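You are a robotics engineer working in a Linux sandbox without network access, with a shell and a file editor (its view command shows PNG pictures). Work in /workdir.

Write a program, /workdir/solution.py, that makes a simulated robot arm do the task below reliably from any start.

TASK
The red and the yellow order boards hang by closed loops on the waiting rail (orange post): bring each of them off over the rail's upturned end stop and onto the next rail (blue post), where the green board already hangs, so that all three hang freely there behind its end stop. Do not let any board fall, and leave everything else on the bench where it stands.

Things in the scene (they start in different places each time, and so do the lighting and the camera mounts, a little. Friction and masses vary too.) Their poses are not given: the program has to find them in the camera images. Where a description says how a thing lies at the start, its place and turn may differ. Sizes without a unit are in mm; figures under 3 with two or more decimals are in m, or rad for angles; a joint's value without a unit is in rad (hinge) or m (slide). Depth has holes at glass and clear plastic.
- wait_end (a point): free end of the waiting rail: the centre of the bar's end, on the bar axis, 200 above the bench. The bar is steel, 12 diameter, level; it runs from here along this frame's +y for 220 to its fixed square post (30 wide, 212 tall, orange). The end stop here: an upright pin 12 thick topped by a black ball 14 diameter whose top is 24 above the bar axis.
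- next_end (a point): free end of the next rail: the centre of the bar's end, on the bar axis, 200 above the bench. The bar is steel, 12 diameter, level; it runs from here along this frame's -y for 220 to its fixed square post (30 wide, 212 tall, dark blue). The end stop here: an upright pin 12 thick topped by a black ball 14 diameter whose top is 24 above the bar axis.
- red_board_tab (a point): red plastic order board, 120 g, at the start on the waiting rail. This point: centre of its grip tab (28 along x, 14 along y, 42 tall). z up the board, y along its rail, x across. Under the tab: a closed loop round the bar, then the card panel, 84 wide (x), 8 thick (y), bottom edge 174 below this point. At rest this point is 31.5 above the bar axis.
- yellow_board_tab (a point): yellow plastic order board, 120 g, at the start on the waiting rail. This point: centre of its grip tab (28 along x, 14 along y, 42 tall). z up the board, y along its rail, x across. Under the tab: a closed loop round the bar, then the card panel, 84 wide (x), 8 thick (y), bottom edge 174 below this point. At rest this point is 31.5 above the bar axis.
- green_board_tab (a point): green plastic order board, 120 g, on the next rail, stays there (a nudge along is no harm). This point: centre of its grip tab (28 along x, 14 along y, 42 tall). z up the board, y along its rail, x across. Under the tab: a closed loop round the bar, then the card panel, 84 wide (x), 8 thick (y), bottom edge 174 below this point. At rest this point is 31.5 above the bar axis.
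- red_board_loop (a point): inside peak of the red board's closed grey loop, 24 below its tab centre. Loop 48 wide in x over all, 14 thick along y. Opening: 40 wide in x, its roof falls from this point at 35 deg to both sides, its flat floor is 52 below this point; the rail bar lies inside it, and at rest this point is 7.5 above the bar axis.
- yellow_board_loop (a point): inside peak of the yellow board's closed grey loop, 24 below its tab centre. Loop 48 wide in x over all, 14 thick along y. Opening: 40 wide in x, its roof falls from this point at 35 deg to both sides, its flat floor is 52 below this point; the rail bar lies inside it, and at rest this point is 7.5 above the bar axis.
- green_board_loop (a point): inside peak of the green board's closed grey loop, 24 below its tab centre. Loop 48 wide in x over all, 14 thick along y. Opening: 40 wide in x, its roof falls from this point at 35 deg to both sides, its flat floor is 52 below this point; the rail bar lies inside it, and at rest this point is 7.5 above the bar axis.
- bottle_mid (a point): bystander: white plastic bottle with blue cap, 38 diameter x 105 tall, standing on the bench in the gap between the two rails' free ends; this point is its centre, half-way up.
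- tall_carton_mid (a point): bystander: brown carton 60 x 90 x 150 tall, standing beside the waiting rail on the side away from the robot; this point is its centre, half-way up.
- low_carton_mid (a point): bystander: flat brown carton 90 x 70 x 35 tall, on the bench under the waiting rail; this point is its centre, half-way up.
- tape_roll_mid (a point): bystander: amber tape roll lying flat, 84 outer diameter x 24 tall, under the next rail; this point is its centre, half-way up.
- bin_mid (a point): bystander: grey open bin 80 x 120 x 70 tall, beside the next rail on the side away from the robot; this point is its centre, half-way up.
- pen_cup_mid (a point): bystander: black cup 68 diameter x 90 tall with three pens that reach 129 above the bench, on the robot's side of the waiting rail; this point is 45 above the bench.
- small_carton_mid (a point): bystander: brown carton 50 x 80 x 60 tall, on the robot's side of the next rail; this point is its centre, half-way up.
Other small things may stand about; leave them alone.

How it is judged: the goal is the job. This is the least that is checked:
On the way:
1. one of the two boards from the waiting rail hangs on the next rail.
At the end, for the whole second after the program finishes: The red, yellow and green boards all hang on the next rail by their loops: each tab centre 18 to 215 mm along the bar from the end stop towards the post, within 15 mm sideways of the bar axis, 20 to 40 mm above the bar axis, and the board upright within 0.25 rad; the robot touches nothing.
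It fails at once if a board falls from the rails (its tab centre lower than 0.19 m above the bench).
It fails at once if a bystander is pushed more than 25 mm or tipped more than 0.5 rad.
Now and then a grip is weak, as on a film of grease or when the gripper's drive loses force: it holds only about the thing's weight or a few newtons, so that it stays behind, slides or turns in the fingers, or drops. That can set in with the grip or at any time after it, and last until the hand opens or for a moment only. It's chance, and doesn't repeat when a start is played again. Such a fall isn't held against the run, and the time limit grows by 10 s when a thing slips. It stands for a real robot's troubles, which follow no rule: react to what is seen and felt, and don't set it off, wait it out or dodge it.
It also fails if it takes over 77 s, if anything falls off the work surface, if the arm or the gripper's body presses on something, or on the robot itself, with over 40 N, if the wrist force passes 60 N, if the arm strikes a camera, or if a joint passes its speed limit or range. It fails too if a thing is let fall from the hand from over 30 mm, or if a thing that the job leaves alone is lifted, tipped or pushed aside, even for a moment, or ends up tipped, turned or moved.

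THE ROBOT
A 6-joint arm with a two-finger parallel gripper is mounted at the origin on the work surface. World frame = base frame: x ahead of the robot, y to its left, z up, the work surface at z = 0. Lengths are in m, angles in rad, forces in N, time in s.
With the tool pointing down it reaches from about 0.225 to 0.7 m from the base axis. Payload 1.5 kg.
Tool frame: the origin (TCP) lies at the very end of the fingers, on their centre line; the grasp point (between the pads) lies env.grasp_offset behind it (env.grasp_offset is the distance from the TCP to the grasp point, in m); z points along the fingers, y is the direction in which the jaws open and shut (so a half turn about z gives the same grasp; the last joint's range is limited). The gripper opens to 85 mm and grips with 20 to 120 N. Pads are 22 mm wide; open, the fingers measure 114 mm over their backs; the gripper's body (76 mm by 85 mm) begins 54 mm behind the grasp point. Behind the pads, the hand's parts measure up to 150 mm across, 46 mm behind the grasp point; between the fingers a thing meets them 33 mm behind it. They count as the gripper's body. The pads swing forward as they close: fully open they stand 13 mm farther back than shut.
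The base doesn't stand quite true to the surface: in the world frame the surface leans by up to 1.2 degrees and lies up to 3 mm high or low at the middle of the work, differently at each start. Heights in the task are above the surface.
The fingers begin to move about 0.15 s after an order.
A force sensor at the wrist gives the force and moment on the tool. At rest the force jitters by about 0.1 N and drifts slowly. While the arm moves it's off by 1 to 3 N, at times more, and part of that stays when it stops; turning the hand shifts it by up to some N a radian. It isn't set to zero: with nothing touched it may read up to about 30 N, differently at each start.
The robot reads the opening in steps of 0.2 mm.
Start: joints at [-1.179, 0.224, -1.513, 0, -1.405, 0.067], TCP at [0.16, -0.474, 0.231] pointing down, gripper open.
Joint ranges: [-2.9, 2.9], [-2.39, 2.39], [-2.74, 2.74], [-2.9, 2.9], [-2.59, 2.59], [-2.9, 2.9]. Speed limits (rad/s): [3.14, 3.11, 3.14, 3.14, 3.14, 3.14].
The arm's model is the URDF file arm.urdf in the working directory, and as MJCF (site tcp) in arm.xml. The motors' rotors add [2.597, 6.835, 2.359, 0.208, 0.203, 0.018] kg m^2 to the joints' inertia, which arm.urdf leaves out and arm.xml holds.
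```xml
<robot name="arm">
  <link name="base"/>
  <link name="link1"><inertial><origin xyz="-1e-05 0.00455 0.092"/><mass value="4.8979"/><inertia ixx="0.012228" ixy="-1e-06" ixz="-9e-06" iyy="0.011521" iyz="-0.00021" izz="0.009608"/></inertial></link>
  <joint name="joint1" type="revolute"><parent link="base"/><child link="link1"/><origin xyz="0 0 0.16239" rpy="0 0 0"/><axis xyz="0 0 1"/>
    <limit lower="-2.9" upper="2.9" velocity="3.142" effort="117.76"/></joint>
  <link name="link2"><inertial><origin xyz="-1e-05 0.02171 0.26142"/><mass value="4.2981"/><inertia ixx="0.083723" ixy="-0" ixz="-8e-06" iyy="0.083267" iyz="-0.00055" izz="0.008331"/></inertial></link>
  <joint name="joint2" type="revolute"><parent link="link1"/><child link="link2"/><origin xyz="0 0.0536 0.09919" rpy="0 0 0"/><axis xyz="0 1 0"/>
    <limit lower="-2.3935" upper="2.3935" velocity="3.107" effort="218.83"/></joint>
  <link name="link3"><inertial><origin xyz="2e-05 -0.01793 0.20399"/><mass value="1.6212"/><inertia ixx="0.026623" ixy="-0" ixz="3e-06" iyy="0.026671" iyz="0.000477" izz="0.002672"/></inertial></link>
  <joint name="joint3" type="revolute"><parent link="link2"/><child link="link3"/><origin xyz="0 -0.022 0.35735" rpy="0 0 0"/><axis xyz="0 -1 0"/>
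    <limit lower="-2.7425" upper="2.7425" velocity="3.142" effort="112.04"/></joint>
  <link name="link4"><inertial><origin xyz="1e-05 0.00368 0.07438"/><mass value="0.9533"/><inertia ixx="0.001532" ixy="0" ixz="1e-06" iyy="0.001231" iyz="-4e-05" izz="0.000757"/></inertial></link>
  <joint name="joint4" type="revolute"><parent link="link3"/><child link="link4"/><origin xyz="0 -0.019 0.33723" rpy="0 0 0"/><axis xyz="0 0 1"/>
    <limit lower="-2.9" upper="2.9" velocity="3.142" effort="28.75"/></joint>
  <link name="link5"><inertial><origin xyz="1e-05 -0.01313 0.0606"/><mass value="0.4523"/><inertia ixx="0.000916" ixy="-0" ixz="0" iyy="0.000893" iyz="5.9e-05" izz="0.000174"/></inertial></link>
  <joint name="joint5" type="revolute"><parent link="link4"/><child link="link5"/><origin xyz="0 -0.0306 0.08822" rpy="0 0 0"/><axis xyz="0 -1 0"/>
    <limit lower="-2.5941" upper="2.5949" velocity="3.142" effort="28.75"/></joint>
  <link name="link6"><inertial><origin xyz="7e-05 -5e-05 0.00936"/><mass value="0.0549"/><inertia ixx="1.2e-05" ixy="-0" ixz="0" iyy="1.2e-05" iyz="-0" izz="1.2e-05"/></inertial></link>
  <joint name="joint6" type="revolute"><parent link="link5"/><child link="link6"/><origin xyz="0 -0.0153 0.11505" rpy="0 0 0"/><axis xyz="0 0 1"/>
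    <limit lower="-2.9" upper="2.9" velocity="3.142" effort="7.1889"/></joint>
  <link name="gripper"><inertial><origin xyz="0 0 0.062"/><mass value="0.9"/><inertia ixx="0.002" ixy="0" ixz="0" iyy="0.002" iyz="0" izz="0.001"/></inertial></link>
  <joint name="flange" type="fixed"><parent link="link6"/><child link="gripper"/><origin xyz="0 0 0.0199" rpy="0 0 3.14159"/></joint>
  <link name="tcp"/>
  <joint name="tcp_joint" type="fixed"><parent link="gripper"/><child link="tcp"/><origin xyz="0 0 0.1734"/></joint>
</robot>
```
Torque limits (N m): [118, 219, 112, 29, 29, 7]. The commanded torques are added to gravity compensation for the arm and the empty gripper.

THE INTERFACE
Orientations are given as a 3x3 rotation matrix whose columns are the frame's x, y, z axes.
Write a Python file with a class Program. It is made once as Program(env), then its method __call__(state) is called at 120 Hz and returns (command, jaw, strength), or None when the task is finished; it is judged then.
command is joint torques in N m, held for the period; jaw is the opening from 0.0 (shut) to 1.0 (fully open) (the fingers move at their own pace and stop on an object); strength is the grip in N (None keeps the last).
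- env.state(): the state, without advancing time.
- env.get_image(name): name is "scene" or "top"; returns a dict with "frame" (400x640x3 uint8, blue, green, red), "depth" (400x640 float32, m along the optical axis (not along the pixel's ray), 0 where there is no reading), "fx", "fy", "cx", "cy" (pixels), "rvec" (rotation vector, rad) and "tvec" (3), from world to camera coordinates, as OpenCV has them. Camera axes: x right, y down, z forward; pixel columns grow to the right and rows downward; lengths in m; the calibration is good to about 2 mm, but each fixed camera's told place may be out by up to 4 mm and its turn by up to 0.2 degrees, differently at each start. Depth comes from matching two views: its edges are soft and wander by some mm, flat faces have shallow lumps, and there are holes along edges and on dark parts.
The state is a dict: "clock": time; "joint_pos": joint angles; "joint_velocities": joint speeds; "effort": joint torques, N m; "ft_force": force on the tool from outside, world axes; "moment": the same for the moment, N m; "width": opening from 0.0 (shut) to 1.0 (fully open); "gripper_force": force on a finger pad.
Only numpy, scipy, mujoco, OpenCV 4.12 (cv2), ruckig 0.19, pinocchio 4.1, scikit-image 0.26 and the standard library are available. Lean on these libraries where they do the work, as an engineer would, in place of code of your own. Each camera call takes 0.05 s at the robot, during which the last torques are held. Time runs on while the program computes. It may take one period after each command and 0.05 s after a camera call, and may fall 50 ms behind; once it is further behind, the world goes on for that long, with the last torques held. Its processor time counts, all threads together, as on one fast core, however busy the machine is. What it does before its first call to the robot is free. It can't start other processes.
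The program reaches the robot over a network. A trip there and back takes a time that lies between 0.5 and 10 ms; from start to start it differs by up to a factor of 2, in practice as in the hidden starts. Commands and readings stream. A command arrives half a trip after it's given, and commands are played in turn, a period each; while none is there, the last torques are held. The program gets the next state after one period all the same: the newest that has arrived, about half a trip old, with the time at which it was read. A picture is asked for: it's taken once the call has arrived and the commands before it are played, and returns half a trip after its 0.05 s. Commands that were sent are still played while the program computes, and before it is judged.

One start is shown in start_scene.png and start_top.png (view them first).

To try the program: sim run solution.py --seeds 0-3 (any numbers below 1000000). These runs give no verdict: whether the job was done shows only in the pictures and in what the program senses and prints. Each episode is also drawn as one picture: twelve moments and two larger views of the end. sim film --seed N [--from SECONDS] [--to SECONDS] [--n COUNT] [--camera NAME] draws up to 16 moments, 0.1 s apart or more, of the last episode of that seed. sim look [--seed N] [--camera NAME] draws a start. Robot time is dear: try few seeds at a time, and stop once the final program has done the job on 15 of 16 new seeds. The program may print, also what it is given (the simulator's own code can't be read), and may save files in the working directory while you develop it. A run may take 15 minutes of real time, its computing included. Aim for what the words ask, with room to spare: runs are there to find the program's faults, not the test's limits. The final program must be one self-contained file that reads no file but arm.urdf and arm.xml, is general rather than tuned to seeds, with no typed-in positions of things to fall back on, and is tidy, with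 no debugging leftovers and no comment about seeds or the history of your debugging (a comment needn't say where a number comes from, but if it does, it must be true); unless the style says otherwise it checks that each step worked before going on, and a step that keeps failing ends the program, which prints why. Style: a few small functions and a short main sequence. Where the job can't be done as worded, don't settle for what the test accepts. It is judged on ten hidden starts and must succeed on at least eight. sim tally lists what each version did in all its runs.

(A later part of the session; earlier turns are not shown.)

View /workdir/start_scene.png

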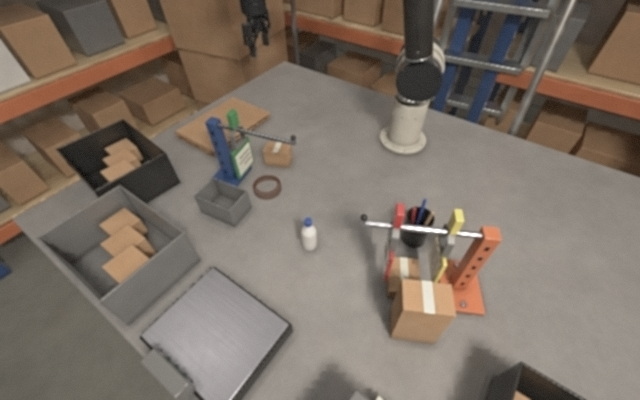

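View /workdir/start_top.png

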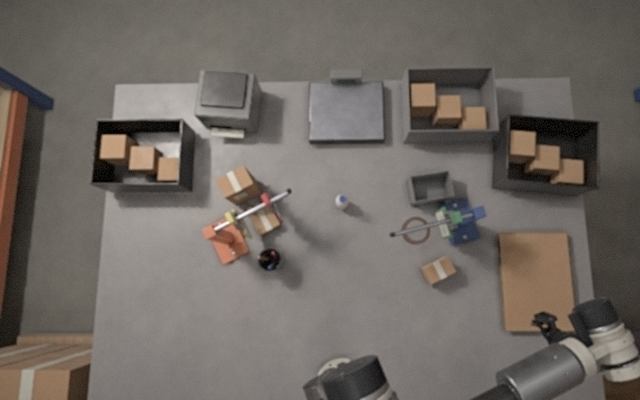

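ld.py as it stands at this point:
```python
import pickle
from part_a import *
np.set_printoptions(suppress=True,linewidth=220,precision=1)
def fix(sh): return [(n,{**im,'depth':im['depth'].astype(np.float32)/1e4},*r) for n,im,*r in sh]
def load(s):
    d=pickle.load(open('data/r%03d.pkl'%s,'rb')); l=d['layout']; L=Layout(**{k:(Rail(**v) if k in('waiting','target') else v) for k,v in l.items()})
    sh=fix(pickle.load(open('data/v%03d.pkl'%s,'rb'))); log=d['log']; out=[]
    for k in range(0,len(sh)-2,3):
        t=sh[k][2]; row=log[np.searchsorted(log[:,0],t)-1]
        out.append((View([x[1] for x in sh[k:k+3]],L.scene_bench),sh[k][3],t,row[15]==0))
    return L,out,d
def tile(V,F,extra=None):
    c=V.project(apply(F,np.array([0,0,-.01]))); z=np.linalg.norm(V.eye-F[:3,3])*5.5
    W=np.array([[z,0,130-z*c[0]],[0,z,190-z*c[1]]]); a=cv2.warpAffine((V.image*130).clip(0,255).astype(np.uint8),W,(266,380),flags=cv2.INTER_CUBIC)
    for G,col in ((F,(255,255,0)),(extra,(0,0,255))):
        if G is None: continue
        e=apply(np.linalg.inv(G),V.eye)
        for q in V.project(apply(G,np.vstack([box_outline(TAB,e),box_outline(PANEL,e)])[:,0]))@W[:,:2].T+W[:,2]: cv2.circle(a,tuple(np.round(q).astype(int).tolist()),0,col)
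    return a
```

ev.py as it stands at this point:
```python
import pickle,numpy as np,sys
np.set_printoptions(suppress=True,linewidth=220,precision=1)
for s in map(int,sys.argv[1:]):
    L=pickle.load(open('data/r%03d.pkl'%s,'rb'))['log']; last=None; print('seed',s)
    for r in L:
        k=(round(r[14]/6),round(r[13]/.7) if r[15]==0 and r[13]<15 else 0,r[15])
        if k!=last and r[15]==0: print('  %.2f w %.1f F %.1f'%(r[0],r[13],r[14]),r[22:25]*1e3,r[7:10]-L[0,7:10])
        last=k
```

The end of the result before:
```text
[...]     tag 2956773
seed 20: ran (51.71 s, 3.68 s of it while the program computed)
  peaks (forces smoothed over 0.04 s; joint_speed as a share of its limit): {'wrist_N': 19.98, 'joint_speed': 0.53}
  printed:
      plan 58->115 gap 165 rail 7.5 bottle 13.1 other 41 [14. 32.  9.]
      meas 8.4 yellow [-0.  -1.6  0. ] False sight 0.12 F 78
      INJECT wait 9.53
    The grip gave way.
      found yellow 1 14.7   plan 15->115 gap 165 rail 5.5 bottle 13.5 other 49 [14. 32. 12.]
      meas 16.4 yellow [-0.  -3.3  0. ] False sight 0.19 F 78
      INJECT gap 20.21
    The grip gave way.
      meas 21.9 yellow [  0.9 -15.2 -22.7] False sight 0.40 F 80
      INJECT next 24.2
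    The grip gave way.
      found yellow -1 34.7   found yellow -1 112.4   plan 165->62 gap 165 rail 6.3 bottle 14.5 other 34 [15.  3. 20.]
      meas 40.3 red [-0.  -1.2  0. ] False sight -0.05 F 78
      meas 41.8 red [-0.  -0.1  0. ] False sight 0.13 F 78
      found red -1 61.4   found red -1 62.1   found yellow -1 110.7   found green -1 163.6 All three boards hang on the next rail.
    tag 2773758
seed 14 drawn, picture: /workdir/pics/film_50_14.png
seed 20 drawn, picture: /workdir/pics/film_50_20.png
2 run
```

View /workdir/pics/film_50_20.png

```bash
cd /workdir; cat > ev.py <<'E'
from ld import *
import sys
for s in map(int,sys.argv[1:]):
    d=pickle.load(open('data/r%03d.pkl'%s,'rb')); L=d['log']; F=L[:,7:10]-np.median(L[:,7:10],0); n=np.linalg.norm(F,axis=1); print('seed',s)
    W,N=Rail(**d['layout']['waiting']),Rail(**d['layout']['target'])
    wh=lambda j:'wait %s next %s z %.0f'%(np.array(W.coordinates(L[j,22:24]))*1e3,np.array(N.coordinates(L[j,22:24]))*1e3,L[j,24]*1e3)
    lab,c=ndimage.label(ndimage.binary_dilation(n>11.5,iterations=20))
    for k in range(1,c+1):
        i=np.nonzero(lab==k)[0]; j=i[n[i].argmax()]; print('  force %.2f-%.2f'%(L[i[0],0],L[i[-1],0]),F[j],L[j,13:16],wh(j))
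    lab,c=ndimage.label((L[:,14]<60)&(L[:,15]==0)&(L[:,13]<15))
    for k in range(1,c+1):
        i=np.nonzero(lab==k)[0]
        if len(i)>3: print('  weak %.2f-%.2f F %.1f'%(L[i[0],0],L[i[-1],0],L[i,14].min()),wh(i[0]))
E
python ev.py 20; cat solution.py; awk 'length>120' solution.py | wc -l; wc -l solution.py
```

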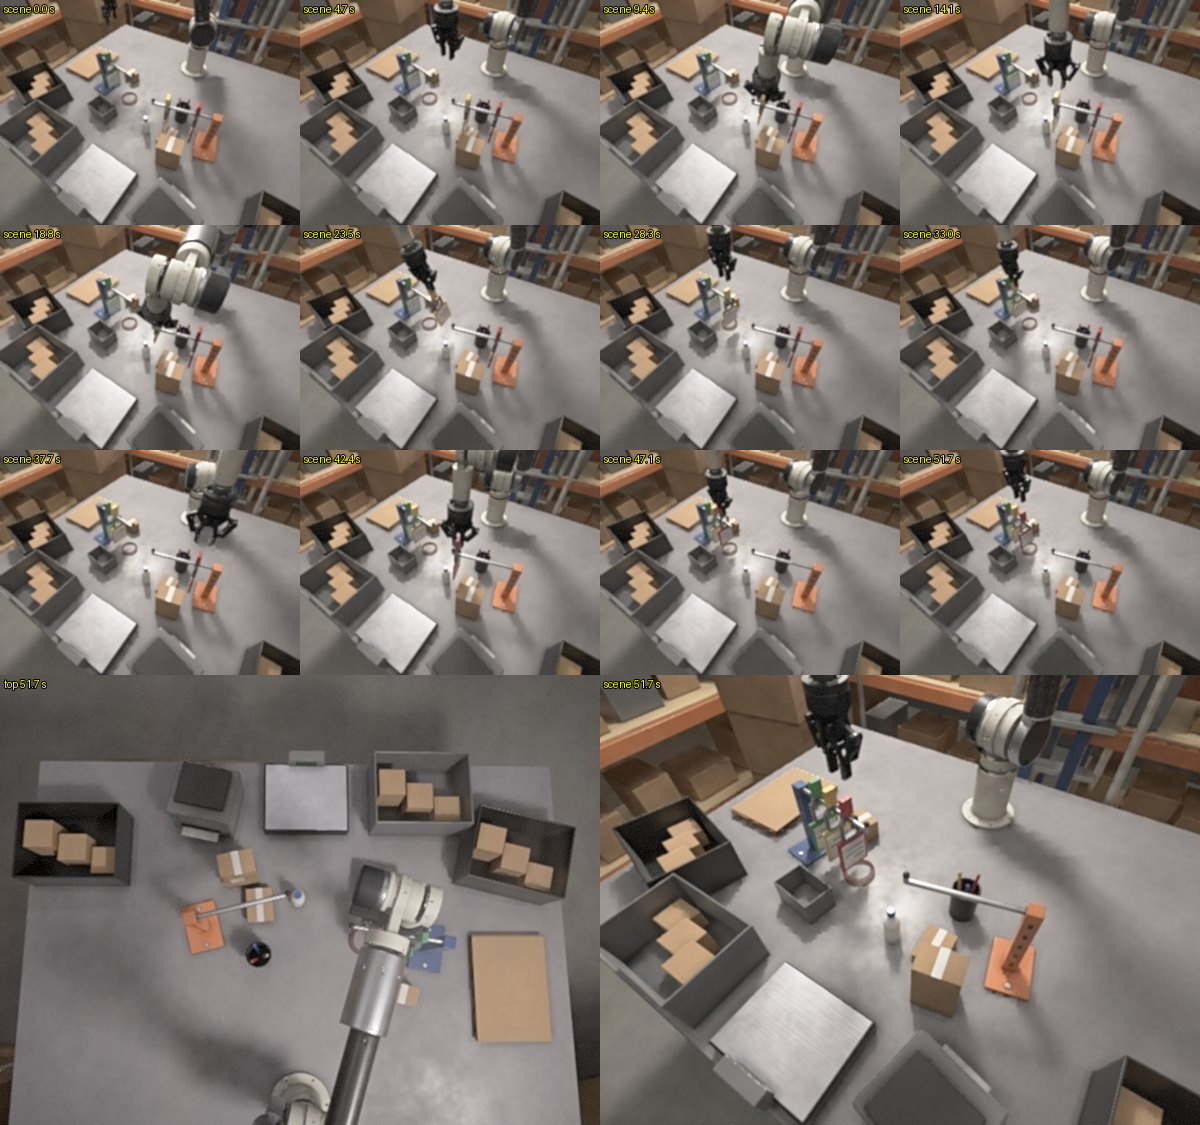

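```text
seed 20
  force 15.08-15.68 [-3.4  1.1 21.7] [12.4 80.9  0. ] wait [ 0.3 16.4] next [  43.8 -171.8] z 179
  weak 10.05-10.28 F 0.0 wait [ 0.9 29.4] next [  39.1 -184. ] z 202
  weak 24.97-25.43 F 0.0 wait [-147.5 -208.9] next [-0.4 94. ] z 197
"""Move the red and the yellow order board from the waiting rail to the next rail.

Both fixed cameras map the rails, the boards and whatever stands near them. Each board
is taken by its tab and carried along a path that keeps as clear of all of that as it
can; on the way the camera checks how the board sits in the fingers.

Lengths are in m. Positions are in the bench frame (z up from the bench top) and frames
are 4x4 matrices. A pose is (x, y, z, yaw, roll, pitch) of the middle of a board's loop.
"""
import itertools
from dataclasses import dataclass

import cv2
import numpy as np
import pinocchio as pin
from scipy import interpolate, ndimage, optimize, spatial
from scipy.spatial.transform import Rotation

DT = 1 / 120

# Rails.
BAR_HEIGHT, BAR_RADIUS, BAR_LENGTH = 0.200, 0.006, 0.220
BALL_HEIGHT, BALL_RADIUS = 0.217, 0.007
POST_ALONG, POST_HALF, POST_HEIGHT = 0.235, 0.015, 0.212

# A board, from the middle of its loop. Boxes are (centre, half sizes).
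TAB_Z, PEAK_Z, FLOOR_Z = 0.053, 0.029, -0.023
LOOP_HALF_WIDTH, LOOP_WALL, LOOP_HALF_THICK, ROOF_SLOPE = 0.020, 0.004, 0.007, np.radians(35)
TAB = ((0, 0, TAB_Z), (0.014, 0.007, 0.021))
PANEL = ((0, 0, -0.075), (0.042, 0.004, 0.046))
FINGERS = ((0, 0, TAB_Z + 0.010), (0.014, 0.022, 0.028))
HANG_HEIGHT = BAR_HEIGHT + 0.0315 - TAB_Z
SLIDE_HEIGHT = BAR_HEIGHT                       # bar central in the loop
PASS_HEIGHT = (BAR_HEIGHT + BALL_HEIGHT) / 2    # end stop central in the loop

# The bottle, as (height, radius) of spheres that enclose its cap and upper body.
BOTTLE = ((0.097, 0.013), (0.083, 0.013), (0.068, 0.020), (0.052, 0.020))

# Hue and its spread, in degrees.
HUES = {"red": (-4, 12), "orange": (18, 8), "yellow": (50, 18), "green": (125, 35), "blue": (220, 24)}


class Failure(Exception):
    """The job cannot go on."""


# ---------------------------------------------------------------- geometry

def frame(pose):
    """Frame of a pose, or frames of an array of poses."""
    pose = np.asarray(pose, float)
    result = np.tile(np.eye(4), pose.shape[:-1] + (1, 1))
    result[..., :3, :3] = Rotation.from_euler("ZYX", pose[..., 3:]).as_matrix()
    result[..., :3, 3] = pose[..., :3]
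    return result


def moved(offset):
    return frame([*offset, 0, 0, 0])


def apply(transform, points):
    return points @ transform[:3, :3].T + transform[:3, 3]


def unit(vectors):
    return vectors / np.linalg.norm(vectors, axis=-1, keepdims=True)


@dataclass
class Rail:
    end: np.ndarray     # x, y of the free end
    yaw: float
    inward: int         # +1 if the bar runs from its end along the frame's +y, else -1

    def pose(self, along, height):
        """Upright board pose `along` the bar from its end."""
        direction = self.inward * np.array([-np.sin(self.yaw), np.cos(self.yaw)])
        return np.array([*(self.end + along * direction), height, self.yaw, 0, 0])

    def coordinates(self, points):
        """Distance of points across the bar and along it."""
        offset, cos, sin = points[..., :2] - self.end, np.cos(self.yaw), np.sin(self.yaw)
        return offset @ [cos, sin], self.inward * offset @ [-sin, cos]

    def holds(self, point, margin):
        """Whether a board at a point is on this rail, at least `margin` behind the end stop."""
        across, along = self.coordinates(point)
        return abs(across) < 0.015 and margin < along < BAR_LENGTH

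    def spheres(self):
        """Rows (x, y, z, radius) that fill the bar and its end stop."""
        bar = [(*self.pose(s, BAR_HEIGHT)[:3], BAR_RADIUS) for s in np.arange(0, BAR_LENGTH, 0.007)]
        return np.array(bar + [(*self.end, PASS_HEIGHT, BAR_RADIUS), (*self.end, BALL_HEIGHT, BALL_RADIUS)])


# ---------------------------------------------------------------- vision

class View:
    """Several shots of one camera merged, in the bench frame as that camera sees it."""

    def __init__(self, shots, bench=None):
        shot = shots[0]
        depths = np.sort([s["depth"] for s in shots], axis=0)
        middle = len(shots) - 1 - np.count_nonzero(depths, axis=0) // 2
        self.depth = np.take_along_axis(depths, middle[None], axis=0)[0]
        self.focal, self.centre = np.array([shot["fx"], shot["fy"]]), np.array([shot["cx"], shot["cy"]])
        pixels = np.dstack(np.indices(self.depth.shape)[::-1])
        rays = np.dstack([(pixels - self.centre) / self.focal, np.ones(self.depth.shape)])
        from_world = pin.SE3(cv2.Rodrigues(np.array(shot["rvec"]))[0], np.ravel(shot["tvec"])).homogeneous
        local = rays * self.depth[..., None]
        self.bench = fit_bench(apply(np.linalg.inv(from_world), local[::2, ::2])) if bench is None else bench
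        self.from_bench = from_world @ self.bench
        to_bench = np.linalg.inv(self.from_bench)
        self.eye, self.points = to_bench[:3, 3], apply(to_bench, local)
        self.height = np.where(in_work_area(self.points) & (self.depth > 0), self.points[..., 2], -1)
        image = np.mean([s["frame"] for s in shots], axis=0, dtype=np.float32)
        self.image = image / np.median(image[abs(self.height) < 0.004], axis=0)     # the bench becomes (1, 1, 1)
        self.hsv = cv2.cvtColor(self.image, cv2.COLOR_BGR2HSV)

    def project(self, points):
        local = apply(self.from_bench, points)
        return local[..., :2] / local[..., 2:] * self.focal + self.centre

    def at_height(self, points, height):
        """x, y where the lines of sight to points cross a height; depth blurs thin things along them."""
        rays = points - self.eye
        return (self.eye + rays * (height - self.eye[2]) / rays[:, 2:])[:, :2]

    def beyond(self, points):
        """How far beyond each point the camera sees; 0 where it has no reading."""
        seen = ndimage.map_coordinates(self.depth, self.project(points).T[::-1], order=0)
        return np.where(seen > 0, seen - apply(self.from_bench, points)[:, 2], 0)

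    def hides(self, points):
        return self.beyond(points) < -0.02

    def off_hue(self, colour):
        """Degrees by which each pixel's hue lies outside a colour's range; negative inside it."""
        hue, spread = HUES[colour]
        return abs((self.hsv[..., 0] - hue + 180) % 360 - 180) - spread

    def coloured(self, colour, low, high):
        """Mask of what has a colour and lies between two heights."""
        return (self.off_hue(colour) < 0) & (self.hsv[..., 1] > 0.18) & (self.height > low) & (self.height < high)

    def patch(self, colour, low, high):
        """Points of the largest patch of a colour between two heights, or None."""
        labels, _ = ndimage.label(self.coloured(colour, low, high))
        sizes = np.bincount(labels.ravel())[1:]
        return self.points[labels == sizes.argmax() + 1] if sizes.max(initial=0) >= 12 else None


def in_work_area(points):
    return (points[..., 0] > 0.2) & (points[..., 0] < 0.72) & (abs(points[..., 1]) < 0.6)


def fit_bench(points):
    """Bench frame in the world, from the plane that most of the low points lie in."""
    points = points[in_work_area(points) & (abs(points[..., 2]) < 0.025)]
    design = np.c_[points[:, :2], np.ones(len(points))]
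    inliers = np.ones(len(points), bool)
    for tolerance in (0.010, 0.006, 0.004, 0.004, 0.004):
        plane = np.linalg.lstsq(design[inliers], points[inliers, 2], rcond=None)[0]
        inliers = abs(points[:, 2] - design @ plane) < tolerance
    return frame([0, 0, plane[2], 0, -plane[0], plane[1]])


def dashes(start, stop, step=0.003):
    """A straight edge as short segments, shape (n, 2, 3)."""
    points = np.linspace(start, stop, int(np.linalg.norm(np.subtract(stop, start)) / step) + 2)
    return np.stack([points[:-1], points[1:]], axis=1)


def ring(centre, axis, radius):
    across = unit(np.cross(axis, [0, 1, 0]))
    angles = np.linspace(0, 2 * np.pi, 33)[:, None]
    points = centre + radius * (np.cos(angles) * across + np.sin(angles) * np.cross(unit(axis), across))
    return np.stack([points[:-1], points[1:]], axis=1)


def rod_outline(start, stop, radius, eye):
    side = radius * unit(np.cross(eye - start, np.subtract(stop, start)))
    return np.vstack([dashes(start + k * side, stop + k * side, 0.006) for k in (-1, 1)])


def box_outline(box, eye):
    """The edges of a box that border a face turned to the eye."""
    centre, half = np.array(box)
    edges = []
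    for a, b in itertools.combinations(np.array(list(itertools.product((-1, 1), repeat=3))), 2):
        if sum(a != b) == 1 and any((a == b) & (a * (eye - centre) > half)):
            edges.append(dashes(centre + a * half, centre + b * half))
    return np.vstack(edges)


def ball_outline(eye):
    centre = np.array([0, 0, BALL_HEIGHT])
    return ring(centre, eye - centre, 0.85 * BALL_RADIUS)     # blur eats into dark things


def post_outline(eye):
    edges = box_outline(((0, 0, POST_HEIGHT / 2), (POST_HALF, POST_HALF, POST_HEIGHT / 2)), eye)
    return edges[edges[:, 0, 2] > POST_HEIGHT / 2]


def tab_outline(eye):
    return box_outline(TAB, eye)


def bottle_outline(eye):
    up = np.array([0, 0, 1.0])
    rim = ring(0.089 * up, up, 0.010)
    return np.vstack([ring(0.105 * up, up, 0.010), rim[rim[:, 0, :2] @ eye[:2] > 0],
                      rod_outline(0 * up, 0.068 * up, 0.019, eye)])


def search(cost, bounds, rounds):
    """Global minimum of a cost that takes its candidates as columns."""
    return optimize.differential_evolution(cost, bounds, strategy="rand1bin", maxiter=rounds, tol=5e-4,
                                           polish=False, vectorized=True, updating="deferred", rng=0).x


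def edge_strength(profiles, black):
    """Strength of the colour step along each profile; round a black thing only brightening counts."""
    steps = ndimage.gaussian_filter1d(np.sqrt(profiles.clip(0, 2)), 5, axis=1, order=1)
    strength = 16 * steps.sum(axis=2).clip(0) if black else np.linalg.norm(steps, axis=2)
    return np.sqrt(strength + 0.0005)


def fit_edges(parts, spans):
    """The x within +-spans for which the outlines of parts(x) lie on the strongest edges.

    parts(x) lists (view, frame, outline). The pictures are sampled once across every piece
    of outline, which is taken to move linearly with x.
    """
    spans = np.asarray(spans, float)
    offsets = np.linspace(-16, 16, 321, dtype=np.float32)
    nudged = [parts(1e-4 * row) for row in np.eye(len(spans))]
    strengths, slopes = [], []
    for k, (view, place, outline) in enumerate(parts(0 * spans)):
        edges = outline(apply(np.linalg.inv(place), view.eye))
        edges = edges[~view.hides(apply(place, edges[:, 0]))]
        if len(edges) == 0:
            continue
        ends = view.project(apply(place, edges))
        middle, normal = ends.mean(axis=1), unit(ends[:, 1] - ends[:, 0])[:, ::-1] * [-1, 1]
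        scan = np.float32(middle[:, None] + offsets[:, None] * normal[:, None])
        strengths.append(edge_strength(cv2.remap(view.image, scan, None, cv2.INTER_CUBIC), outline is ball_outline))
        moved = np.array([view.project(apply(other[k][1], edges)).mean(axis=1) for other in nudged])
        slopes.append(((moved - middle) * normal).sum(axis=2).T / 1e-4)
    if not strengths:
        raise Failure("what the camera should check is hidden")
    strengths, slopes = np.vstack(strengths), np.vstack(slopes)

    def cost(x):
        index = np.rint((slopes @ x - offsets[0]) * 10).astype(int).clip(0, len(offsets) - 1)
        return -np.take_along_axis(strengths, index, axis=1).sum(axis=0)

    return search(cost, np.c_[-spans, spans], 300)


def spot_tab(view, colour):
    """Rough x, y of a hanging board's tab, or None if there is none of that colour."""
    patch = view.patch(colour, 0.215, 0.262)
    if patch is None:
        return None
    points = view.points[(view.height > 0.215) & (view.height < 0.262)]     # with the faces that glare has bleached
    near = np.linalg.norm(points[:, :2] - np.median(patch[:, :2], axis=0), axis=1) < 0.024
    return view.at_height(points[near], 0.234).mean(axis=0)


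def rough_rail(scene, top, colour, inward, tabs):
    """A rail from its coloured post, its tabs and the line of bar-high points between them."""
    post = top.patch(colour, 0.197, 0.225)
    if post is None:
        raise Failure(f"cannot see the {colour} post")
    post = top.at_height(post, POST_HEIGHT).mean(axis=0)
    bar = scene.at_height(scene.points[(scene.height > 0.175) & (scene.height < 0.205)], BAR_HEIGHT)
    bar = bar[spatial.distance.cdist(bar, [*tabs, post]).min(axis=1) > 0.04]

    def support(rail):
        across, along = rail.coordinates(bar)
        on_bar = across[(along > 0.015) & (along < BAR_LENGTH)]
        return np.exp(-(on_bar / 0.008) ** 2).sum() + 100 * np.exp(-(rail.coordinates(tabs)[0] / 0.008) ** 2).sum()

    return max((Rail(Rail(post + [side, 0], yaw, inward).pose(-POST_ALONG, 0)[:2], yaw, inward)
                for yaw in np.arange(-1, 1, 0.012) for side in np.linspace(-0.012, 0.012, 9)), key=support)


def rack_parts(view, rail, tabs, shift):
    places = [(0, 0, ball_outline), (POST_ALONG, 0, post_outline)] + [(s, HANG_HEIGHT, tab_outline) for s in tabs]
    return [(view, frame(rail.pose(along, height) + [*shift, 0, 0, 0]), outline) for along, height, outline in places]


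def fit_racks(scene, top, racks, shift, scale):
    """Both racks (a rail and its tabs' places along it) and the shift with which the top camera sees them."""
    def varied(rail, tabs, x):
        end = apply(frame(rail.pose(x[2], 0)), np.array([x[0], 0, 0]))[:2]
        return Rail(end, rail.yaw + rail.inward * (x[0] - x[1]) / POST_ALONG, rail.inward), tabs - x[2] + x[3:]

    def result(x):
        return [varied(*racks[0], x[:5]), varied(*racks[1], x[5:9])], shift + x[9:]

    def parts(x):
        new_racks, new_shift = result(x)
        return [part for rack in new_racks
                for part in rack_parts(scene, *rack, np.zeros(3)) + rack_parts(top, *rack, new_shift)]

    return result(fit_edges(parts, scale * np.array([12, 12, 20, 6, 6, 14, 12, 16, 8, 16, 16, 10]) / 1000))


def standing_points(views, racks):
    """Points on things tall enough for a board to meet, other than the rails and boards."""
    clouds = []
    for (view, shift), (other, other_shift) in itertools.permutations(views):
        smooth = cv2.morphologyEx(view.depth, cv2.MORPH_GRADIENT, np.ones((3, 3))) < 0.016
        points = view.points[smooth & (view.height > 0.045) & (view.height < 0.165)] - shift
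        clouds.append(points[other.beyond(points + other_shift) < 0.06])     # blur makes points in mid-air
    points = np.vstack(clouds)
    for rail, tabs in racks:
        across, along = rail.coordinates(points)
        board = (abs(across) < 0.055) & (abs(along[:, None] - tabs).min(axis=1) < 0.02)
        rack = (abs(across) < 0.035) & (along > -0.025) & (along < POST_ALONG + 0.035)
< truncated lines 329-511 >
... 0.125, output_type="ndarray")
        pairs = pairs[gaps(frames[0, pairs["i"]], obstacles[pairs["j"]]) < KEEP_AWAY]
        crowding = (1 - gaps(frames[:, pairs["i"]], obstacles[pairs["j"]]) / KEEP_AWAY).clip(0) ** 5
        penalty = np.array([np.bincount(pairs["i"], row, len(poses)) for row in crowding])
        penalty = penalty + (overreach(frames) / 0.02) ** 2
        spring = stiffness @ scaled + tilt_weight * scaled
        slope = basis.T @ (penalty[1:] - penalty[0]).T / 1e-3 + 2 * spring
        return penalty[0].sum() + (scaled * spring).sum(), slope[1:-1].ravel()

    cost(optimize.minimize(cost, (controls[1:-1] * scale).ravel(), jac=True, method="L-BFGS-B",
                           options={"maxfun": 120, "ftol": 1e-4}).x)
    return resample(spline(np.linspace(0, 1, 20 * count)) @ controls, 0.002)


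def sketch_path(layout, start, stop, roll):
    """A first guess: off one rail, over the gap (rolled aside if asked), onto the other."""
    waiting, target = layout.waiting, layout.target
    gap = waiting.end - target.end
    out = min(0.03, np.linalg.norm(gap) / 3)
    middle = (waiting.pose(-out, PASS_HEIGHT) + target.pose(-out, PASS_HEIGHT)) / 2
    if np.linalg.norm(gap) < 0.08:
        middle[3] = np.arctan2(-gap[0], gap[1])     # edgeways between the two end stops
    middle[2] += min(0.04, np.linalg.norm(gap) / 4)
    poses = np.array([waiting.pose(start, SLIDE_HEIGHT), waiting.pose(min(start, 0.02), PASS_HEIGHT),
                      waiting.pose(-out, PASS_HEIGHT), middle, target.pose(-out, PASS_HEIGHT),
                      target.pose(0.02, PASS_HEIGHT), target.pose(stop, SLIDE_HEIGHT)])
    poses[1:-1, 4] = roll
    return poses


def plan(layout, start, stop):
    """Poses from `start` along the waiting rail to `stop` along the next."""
    best, best_clearance = None, 0.001
    for roll in (0, 0.4, -0.4):
        path = relax(sketch_path(layout, start, stop, roll), layout.obstacles)
        frames = frame(path)
        clearance = np.min(gaps(frames[:, None], layout.obstacles).min(axis=1) - overreach(frames))
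        if clearance > best_clearance + 0.001:
            best, best_clearance = path, clearance
        if best_clearance > 0.0065:
            break
    if best is None:
        raise Failure("there is no clear way from one rail to the other")
    return best


# ---------------------------------------------------------------- the arm

ROTOR_INERTIA = np.array([2.597, 6.835, 2.359, 0.208, 0.203, 0.018])
DRY_FRICTION = np.array([5.8, 12.5, 7.0, 1.35, 1.65, 0.41])         # measured on the arm
VISCOUS_FRICTION = np.array([4.7, 14.0, 3.8, 0.72, 0.95, 0.35])
BANDWIDTH = np.array([16, 16, 16, 19, 19, 24])
FULL_OPENING, GRIP_FORCE = 0.085, 80


class Arm:
    """Torque control. Its motions are generators that yield one command a period."""

    def __init__(self, env):
        self.model = pin.buildModelFromUrdf("arm.urdf")
        self.model.armature[:] = ROTOR_INERTIA
        self.data, self.tcp_id = self.model.createData(), self.model.getFrameId("tcp")
        self.state, self.opening = env.state(), FULL_OPENING
        self.force_zero = self.state["ft_force"].copy()

    @property
    def width(self):
        return self.state["width"] * FULL_OPENING

    def empty(self):
        """Whether the fingers have closed on nothing."""
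        return self.opening == 0 and self.width < 0.009

    def squeeze(self):
        """The pads' force as a share of what is asked for."""
        return self.state["gripper_force"] / GRIP_FORCE

    def load(self):
        return np.linalg.norm(self.state["ft_force"] - self.force_zero)

    def tcp(self, q=None):
        pin.framesForwardKinematics(self.model, self.data, self.state["joint_pos"] if q is None else q)
        return self.data.oMf[self.tcp_id].homogeneous

    def solve(self, goal, q):
        """Joint angles near q that bring the TCP to a frame."""
        for _ in range(20):
            error = pin.log6(pin.SE3(np.linalg.inv(self.tcp(q)) @ goal)).vector
            if np.linalg.norm(error) < 1e-6 and np.all(abs(q) < self.model.upperPositionLimit - 0.05):
                return q
            q = q + np.linalg.solve(pin.computeFrameJacobian(self.model, self.data, q, self.tcp_id), error)
        raise Failure("the path leaves the arm's reach")

    def command(self, q, v, a, friction=0):
        torque = pin.rnea(self.model, self.data, q, v, a) - pin.computeGeneralizedGravity(self.model, self.data, q)
        return torque + friction, self.opening / FULL_OPENING, GRIP_FORCE

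    def rest(self, seconds):
        """Brake and stand still; the joints' friction holds the arm."""
        for _ in range(round(seconds / DT)):
            v = self.state["joint_velocities"]
            yield self.command(self.state["joint_pos"], v, -20 * v)

    def follow(self, frames, bump_force, alarm):
        """Track TCP frames, one a period. Stops and returns False on a bump, an empty grip or an alarm."""
        angles = [self.state["joint_pos"]]
        for k, goal in enumerate(frames):
            angles.append(self.solve(goal, angles[-1]))
            if k % 40 == 39:
                yield from self.rest(DT)
        angles = np.array(angles[1:])
        speeds = np.gradient(angles, DT, axis=0)
        accelerations = np.gradient(speeds, DT, axis=0)
        bump_force, integral = max(bump_force, self.load() + 3), np.zeros(6)      # it may start in contact
        for k, (q, v, a) in enumerate(zip(angles, speeds, accelerations)):
            self.force_zero += (self.state["ft_force"] - self.force_zero) * DT / 1.5
            if self.load() > bump_force or self.empty() or alarm():
                yield from self.rest(0.2)
                return False
            error = angles[max(k - 1, 0)] - self.state["joint_pos"]       # the readings are about a period old
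            lag = speeds[max(k - 1, 0)] - self.state["joint_velocities"]
            integral += error * DT
            a = a + BANDWIDTH ** 2 * (error + BANDWIDTH / 6 * integral) + 1.7 * BANDWIDTH * lag
            yield self.command(q, v, a, DRY_FRICTION * np.tanh((v + 6 * error) / 0.004) + VISCOUS_FRICTION * v)
        return True

    def set_jaws(self, opening):
        """Move the fingers and wait until they stand."""
        self.opening = opening
        yield from self.rest(0.25)
        for _ in range(20):
            before = self.width
            yield from self.rest(0.1)
            if abs(self.width - before) < 0.0003:
                break


def timed(poses, speed, blend):
    """Poses along a polyline, one a period, at given speeds and blended over some seconds."""
    lengths = np.linalg.norm(np.diff(poses, axis=0) * POSE_SCALE * [1, 1, 1, 2, 4, 4], axis=1)
    times = np.r_[0, np.cumsum(lengths / speed + 1e-6)]
    ticks = np.arange(-3 * blend, times[-1] + 3 * blend + 0.1, DT).clip(0, times[-1])
    samples = interpolate.interp1d(times, poses, axis=0)(ticks)
    return ndimage.gaussian_filter1d(samples, blend / DT, axis=0, mode="nearest", truncate=3)


# ---------------------------------------------------------------- the job

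HOVER_HEIGHT = HANG_HEIGHT + 0.09
JAW_GAP, BOARD_SPACING = 0.032, 0.05
WEAK, FIRM = 0.7, 0.9       # shares of the grip force
ATTEMPTS = 4


def carry_speed(path, layout):
    """Slow past the end stops, quicker away from them."""
    distance = spatial.distance.cdist(path[:, :2], [layout.waiting.end, layout.target.end]).min(axis=1)
    return (3 * distance).clip(0.075, 0.25)


class Program:
    def __init__(self, env):
        self.env, self.arm, self.layout = env, Arm(env), None
        # The TCP on a board: pointing down, jaws along the rail, pads just above the tab's middle.
        self.grip = self.usual_grip = frame([0, 0, TAB_Z + 0.002 - env.grasp_offset, 0, 0, np.pi])
        self.steps = self.job()

    def __call__(self, state):
        self.arm.state = state
        try:
            return next(self.steps, None)
        except Failure as reason:
            print(f"Stopped: {reason}.")
            return None

    def job(self):
        self.arm.opening = JAW_GAP
        scene = yield from self.look("scene", 7)
        top = yield from self.look("top", 7)
        self.layout = layout = survey(scene, top)
        slot = layout.tabs["green"]
        for colour in sorted(("red", "yellow"), key=layout.tabs.get):
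            slot = yield from self.transfer(colour, slot - BOARD_SPACING)
        view = yield from self.look("scene", 3)
        for colour in layout.tabs:
            rail, along = find_board(view, colour, layout)
            if rail is not layout.target or along < 0.02:
                raise Failure(f"the {colour} board does not hang behind the next rail's end stop")
        print("All three boards hang on the next rail.")

    def transfer(self, colour, slot):
        """Hang a board at `slot` along the next rail, taking it anew after a slip; returns where it hangs."""
        layout = self.layout
        rail, along = layout.waiting, layout.tabs[colour]
        for _ in range(ATTEMPTS):
            path = plan(layout, along, slot) if rail is layout.waiting else None
            if not (yield from self.pick(rail, along)):
                print(f"The grip on the {colour} board did not take.")
            elif path is None:
                yield from self.move([rail.pose(slot, SLIDE_HEIGHT)], 0.08)
            else:
                yield from self.carry(colour, path)
            yield from self.set_down()
            rail, along = find_board((yield from self.look("scene", 3)), colour, layout)
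            if rail is layout.target and along > slot - 0.012:
                return along
        raise Failure(f"the {colour} board is not in its place after {ATTEMPTS} attempts")

    def pick(self, rail, along):
        """Grip the tab of a hanging board and lift its loop clear of the bar."""
        self.grip = self.usual_grip
        if along < 0.045:       # keep the fingertips above the end stop
            self.grip = moved([0, 0, 0.014]) @ self.grip
        start = self.pose()
        start[2] = max(start[2], HOVER_HEIGHT)
        if not (yield from self.move([start, rail.pose(along, HOVER_HEIGHT)], 0.4, bump_force=20, blend=0.1)):
            raise Failure("the hand met something on its way to a board")
        if not (yield from self.move([rail.pose(along, HANG_HEIGHT)], 0.1)):
            return False
        yield from self.arm.set_jaws(0)
        if abs(self.arm.width - 2 * TAB[1][1]) > 0.004:
            return False
        return (yield from self.move([rail.pose(along, SLIDE_HEIGHT)], 0.06))

    def carry(self, colour, path):
        """Take the held board along its path, or back to the start if its grip fails on the waiting rail.

        The camera checks the grip at the start, before the end stop and after every interruption.
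        """
        waiting, taken = self.layout.waiting, self.grip
        before_stop = np.argmax(waiting.coordinates(path)[1] < 0.03)
        at, interruptions, interrupted = 0, 0, False
        while at < len(path) - 1 and not self.arm.empty():
            place = frame(self.pose()) @ self.grip @ np.linalg.inv(taken)
            (y, z, roll), slipped = measure_board((yield from self.look("scene", 3)), colour, place)
            if waiting.holds(path[at], 0.008) and (slipped or interrupted or self.arm.squeeze() < WEAK):
                print(f"The {colour} board does not sit firmly in the fingers; putting it back.")
                back = path[at::-1].copy()
                back[:, 2] = back[:, 2].clip(self.pose()[2])        # it may be resting on the bar
                yield from self.move(back, 0.1)
                return
            if interrupted:
                self.grip = np.linalg.inv(displacement(0, 0, z, roll)) @ taken
            elif at == 0:       # the jaws centre the board, so an offset along them is the map's error
                self.layout.bench = self.layout.bench @ moved(-y * place[:3, 1])
            goal = before_stop if at < before_stop else len(path) - 1
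            at = yield from self.advance(path, at, goal)
            interrupted = at != goal
            interruptions += interrupted
            if interruptions == ATTEMPTS:
                raise Failure(f"the {colour} board keeps bumping or slipping on its way")

    def advance(self, path, start, goal):
        """Follow a path from one index to another, backing off if cut short; returns the index reached."""
        weakened = False

        def alarm():
            """Stop for a weak grip while the waiting rail can catch the board, else once it is firm again."""
            nonlocal weakened
            weakened |= self.arm.squeeze() < WEAK
            return weakened and (self.arm.squeeze() > FIRM or self.layout.waiting.holds(self.pose(), 0.016))

        leg = path[start:goal + 1]
        if (yield from self.move(leg, carry_speed(leg, self.layout), alarm=alarm)):
            return goal
        print("The grip gave way." if weakened or self.arm.empty() else "The board bumped into something.")
        reached = start + np.argmin(np.linalg.norm((leg - self.pose()) * POSE_SCALE, axis=1))
        back = max(reached - 8, 0)
        yield from self.move(path[back:reached + 1][::-1], 0.05)
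        return back

    def set_down(self):
        """Lower a held board until it hangs, let go and rise."""
        pose = self.pose()
        if self.arm.opening == 0 and not self.arm.empty():
            if not (self.layout.waiting.holds(pose, 0.006) or self.layout.target.holds(pose, 0.006)):
                raise Failure("there is no rail under the board in the hand")
            yield from self.move([[*pose[:2], HANG_HEIGHT + 0.001, pose[3], 0, 0]], 0.04, bump_force=6)
        yield from self.arm.set_jaws(JAW_GAP)
        self.grip = self.usual_grip
        pose = self.pose()
        above = apply(frame(pose), np.array([0, 0, max(HOVER_HEIGHT - pose[2], 0.03)]))
        if not (yield from self.move([[*above, *pose[3:]]], 0.15)):
            raise Failure("the hand caught on something as it rose")

    def look(self, camera, count):
        shots = []
        for _ in range(count):
            yield from self.arm.rest(DT)
            shots.append(self.env.get_image(camera))
        return View(shots, self.layout and self.layout.scene_bench)

    def pose(self):
        """Pose of the board that is, or would be, in the hand."""
        place = np.linalg.inv(self.layout.bench) @ self.arm.tcp() @ np.linalg.inv(self.grip)
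        return np.r_[place[:3, 3], Rotation.from_matrix(place[:3, :3]).as_euler("ZYX")]

    def move(self, poses, speed, bump_force=8, blend=0.06, alarm=lambda: False):
        """Move through board poses; False if cut short."""
        samples = timed(np.array([self.pose(), *poses]), speed, blend)
        frames = self.layout.bench @ frame(samples) @ self.grip
        return (yield from self.arm.follow(frames, bump_force, alarm))
0
808 solution.py
```

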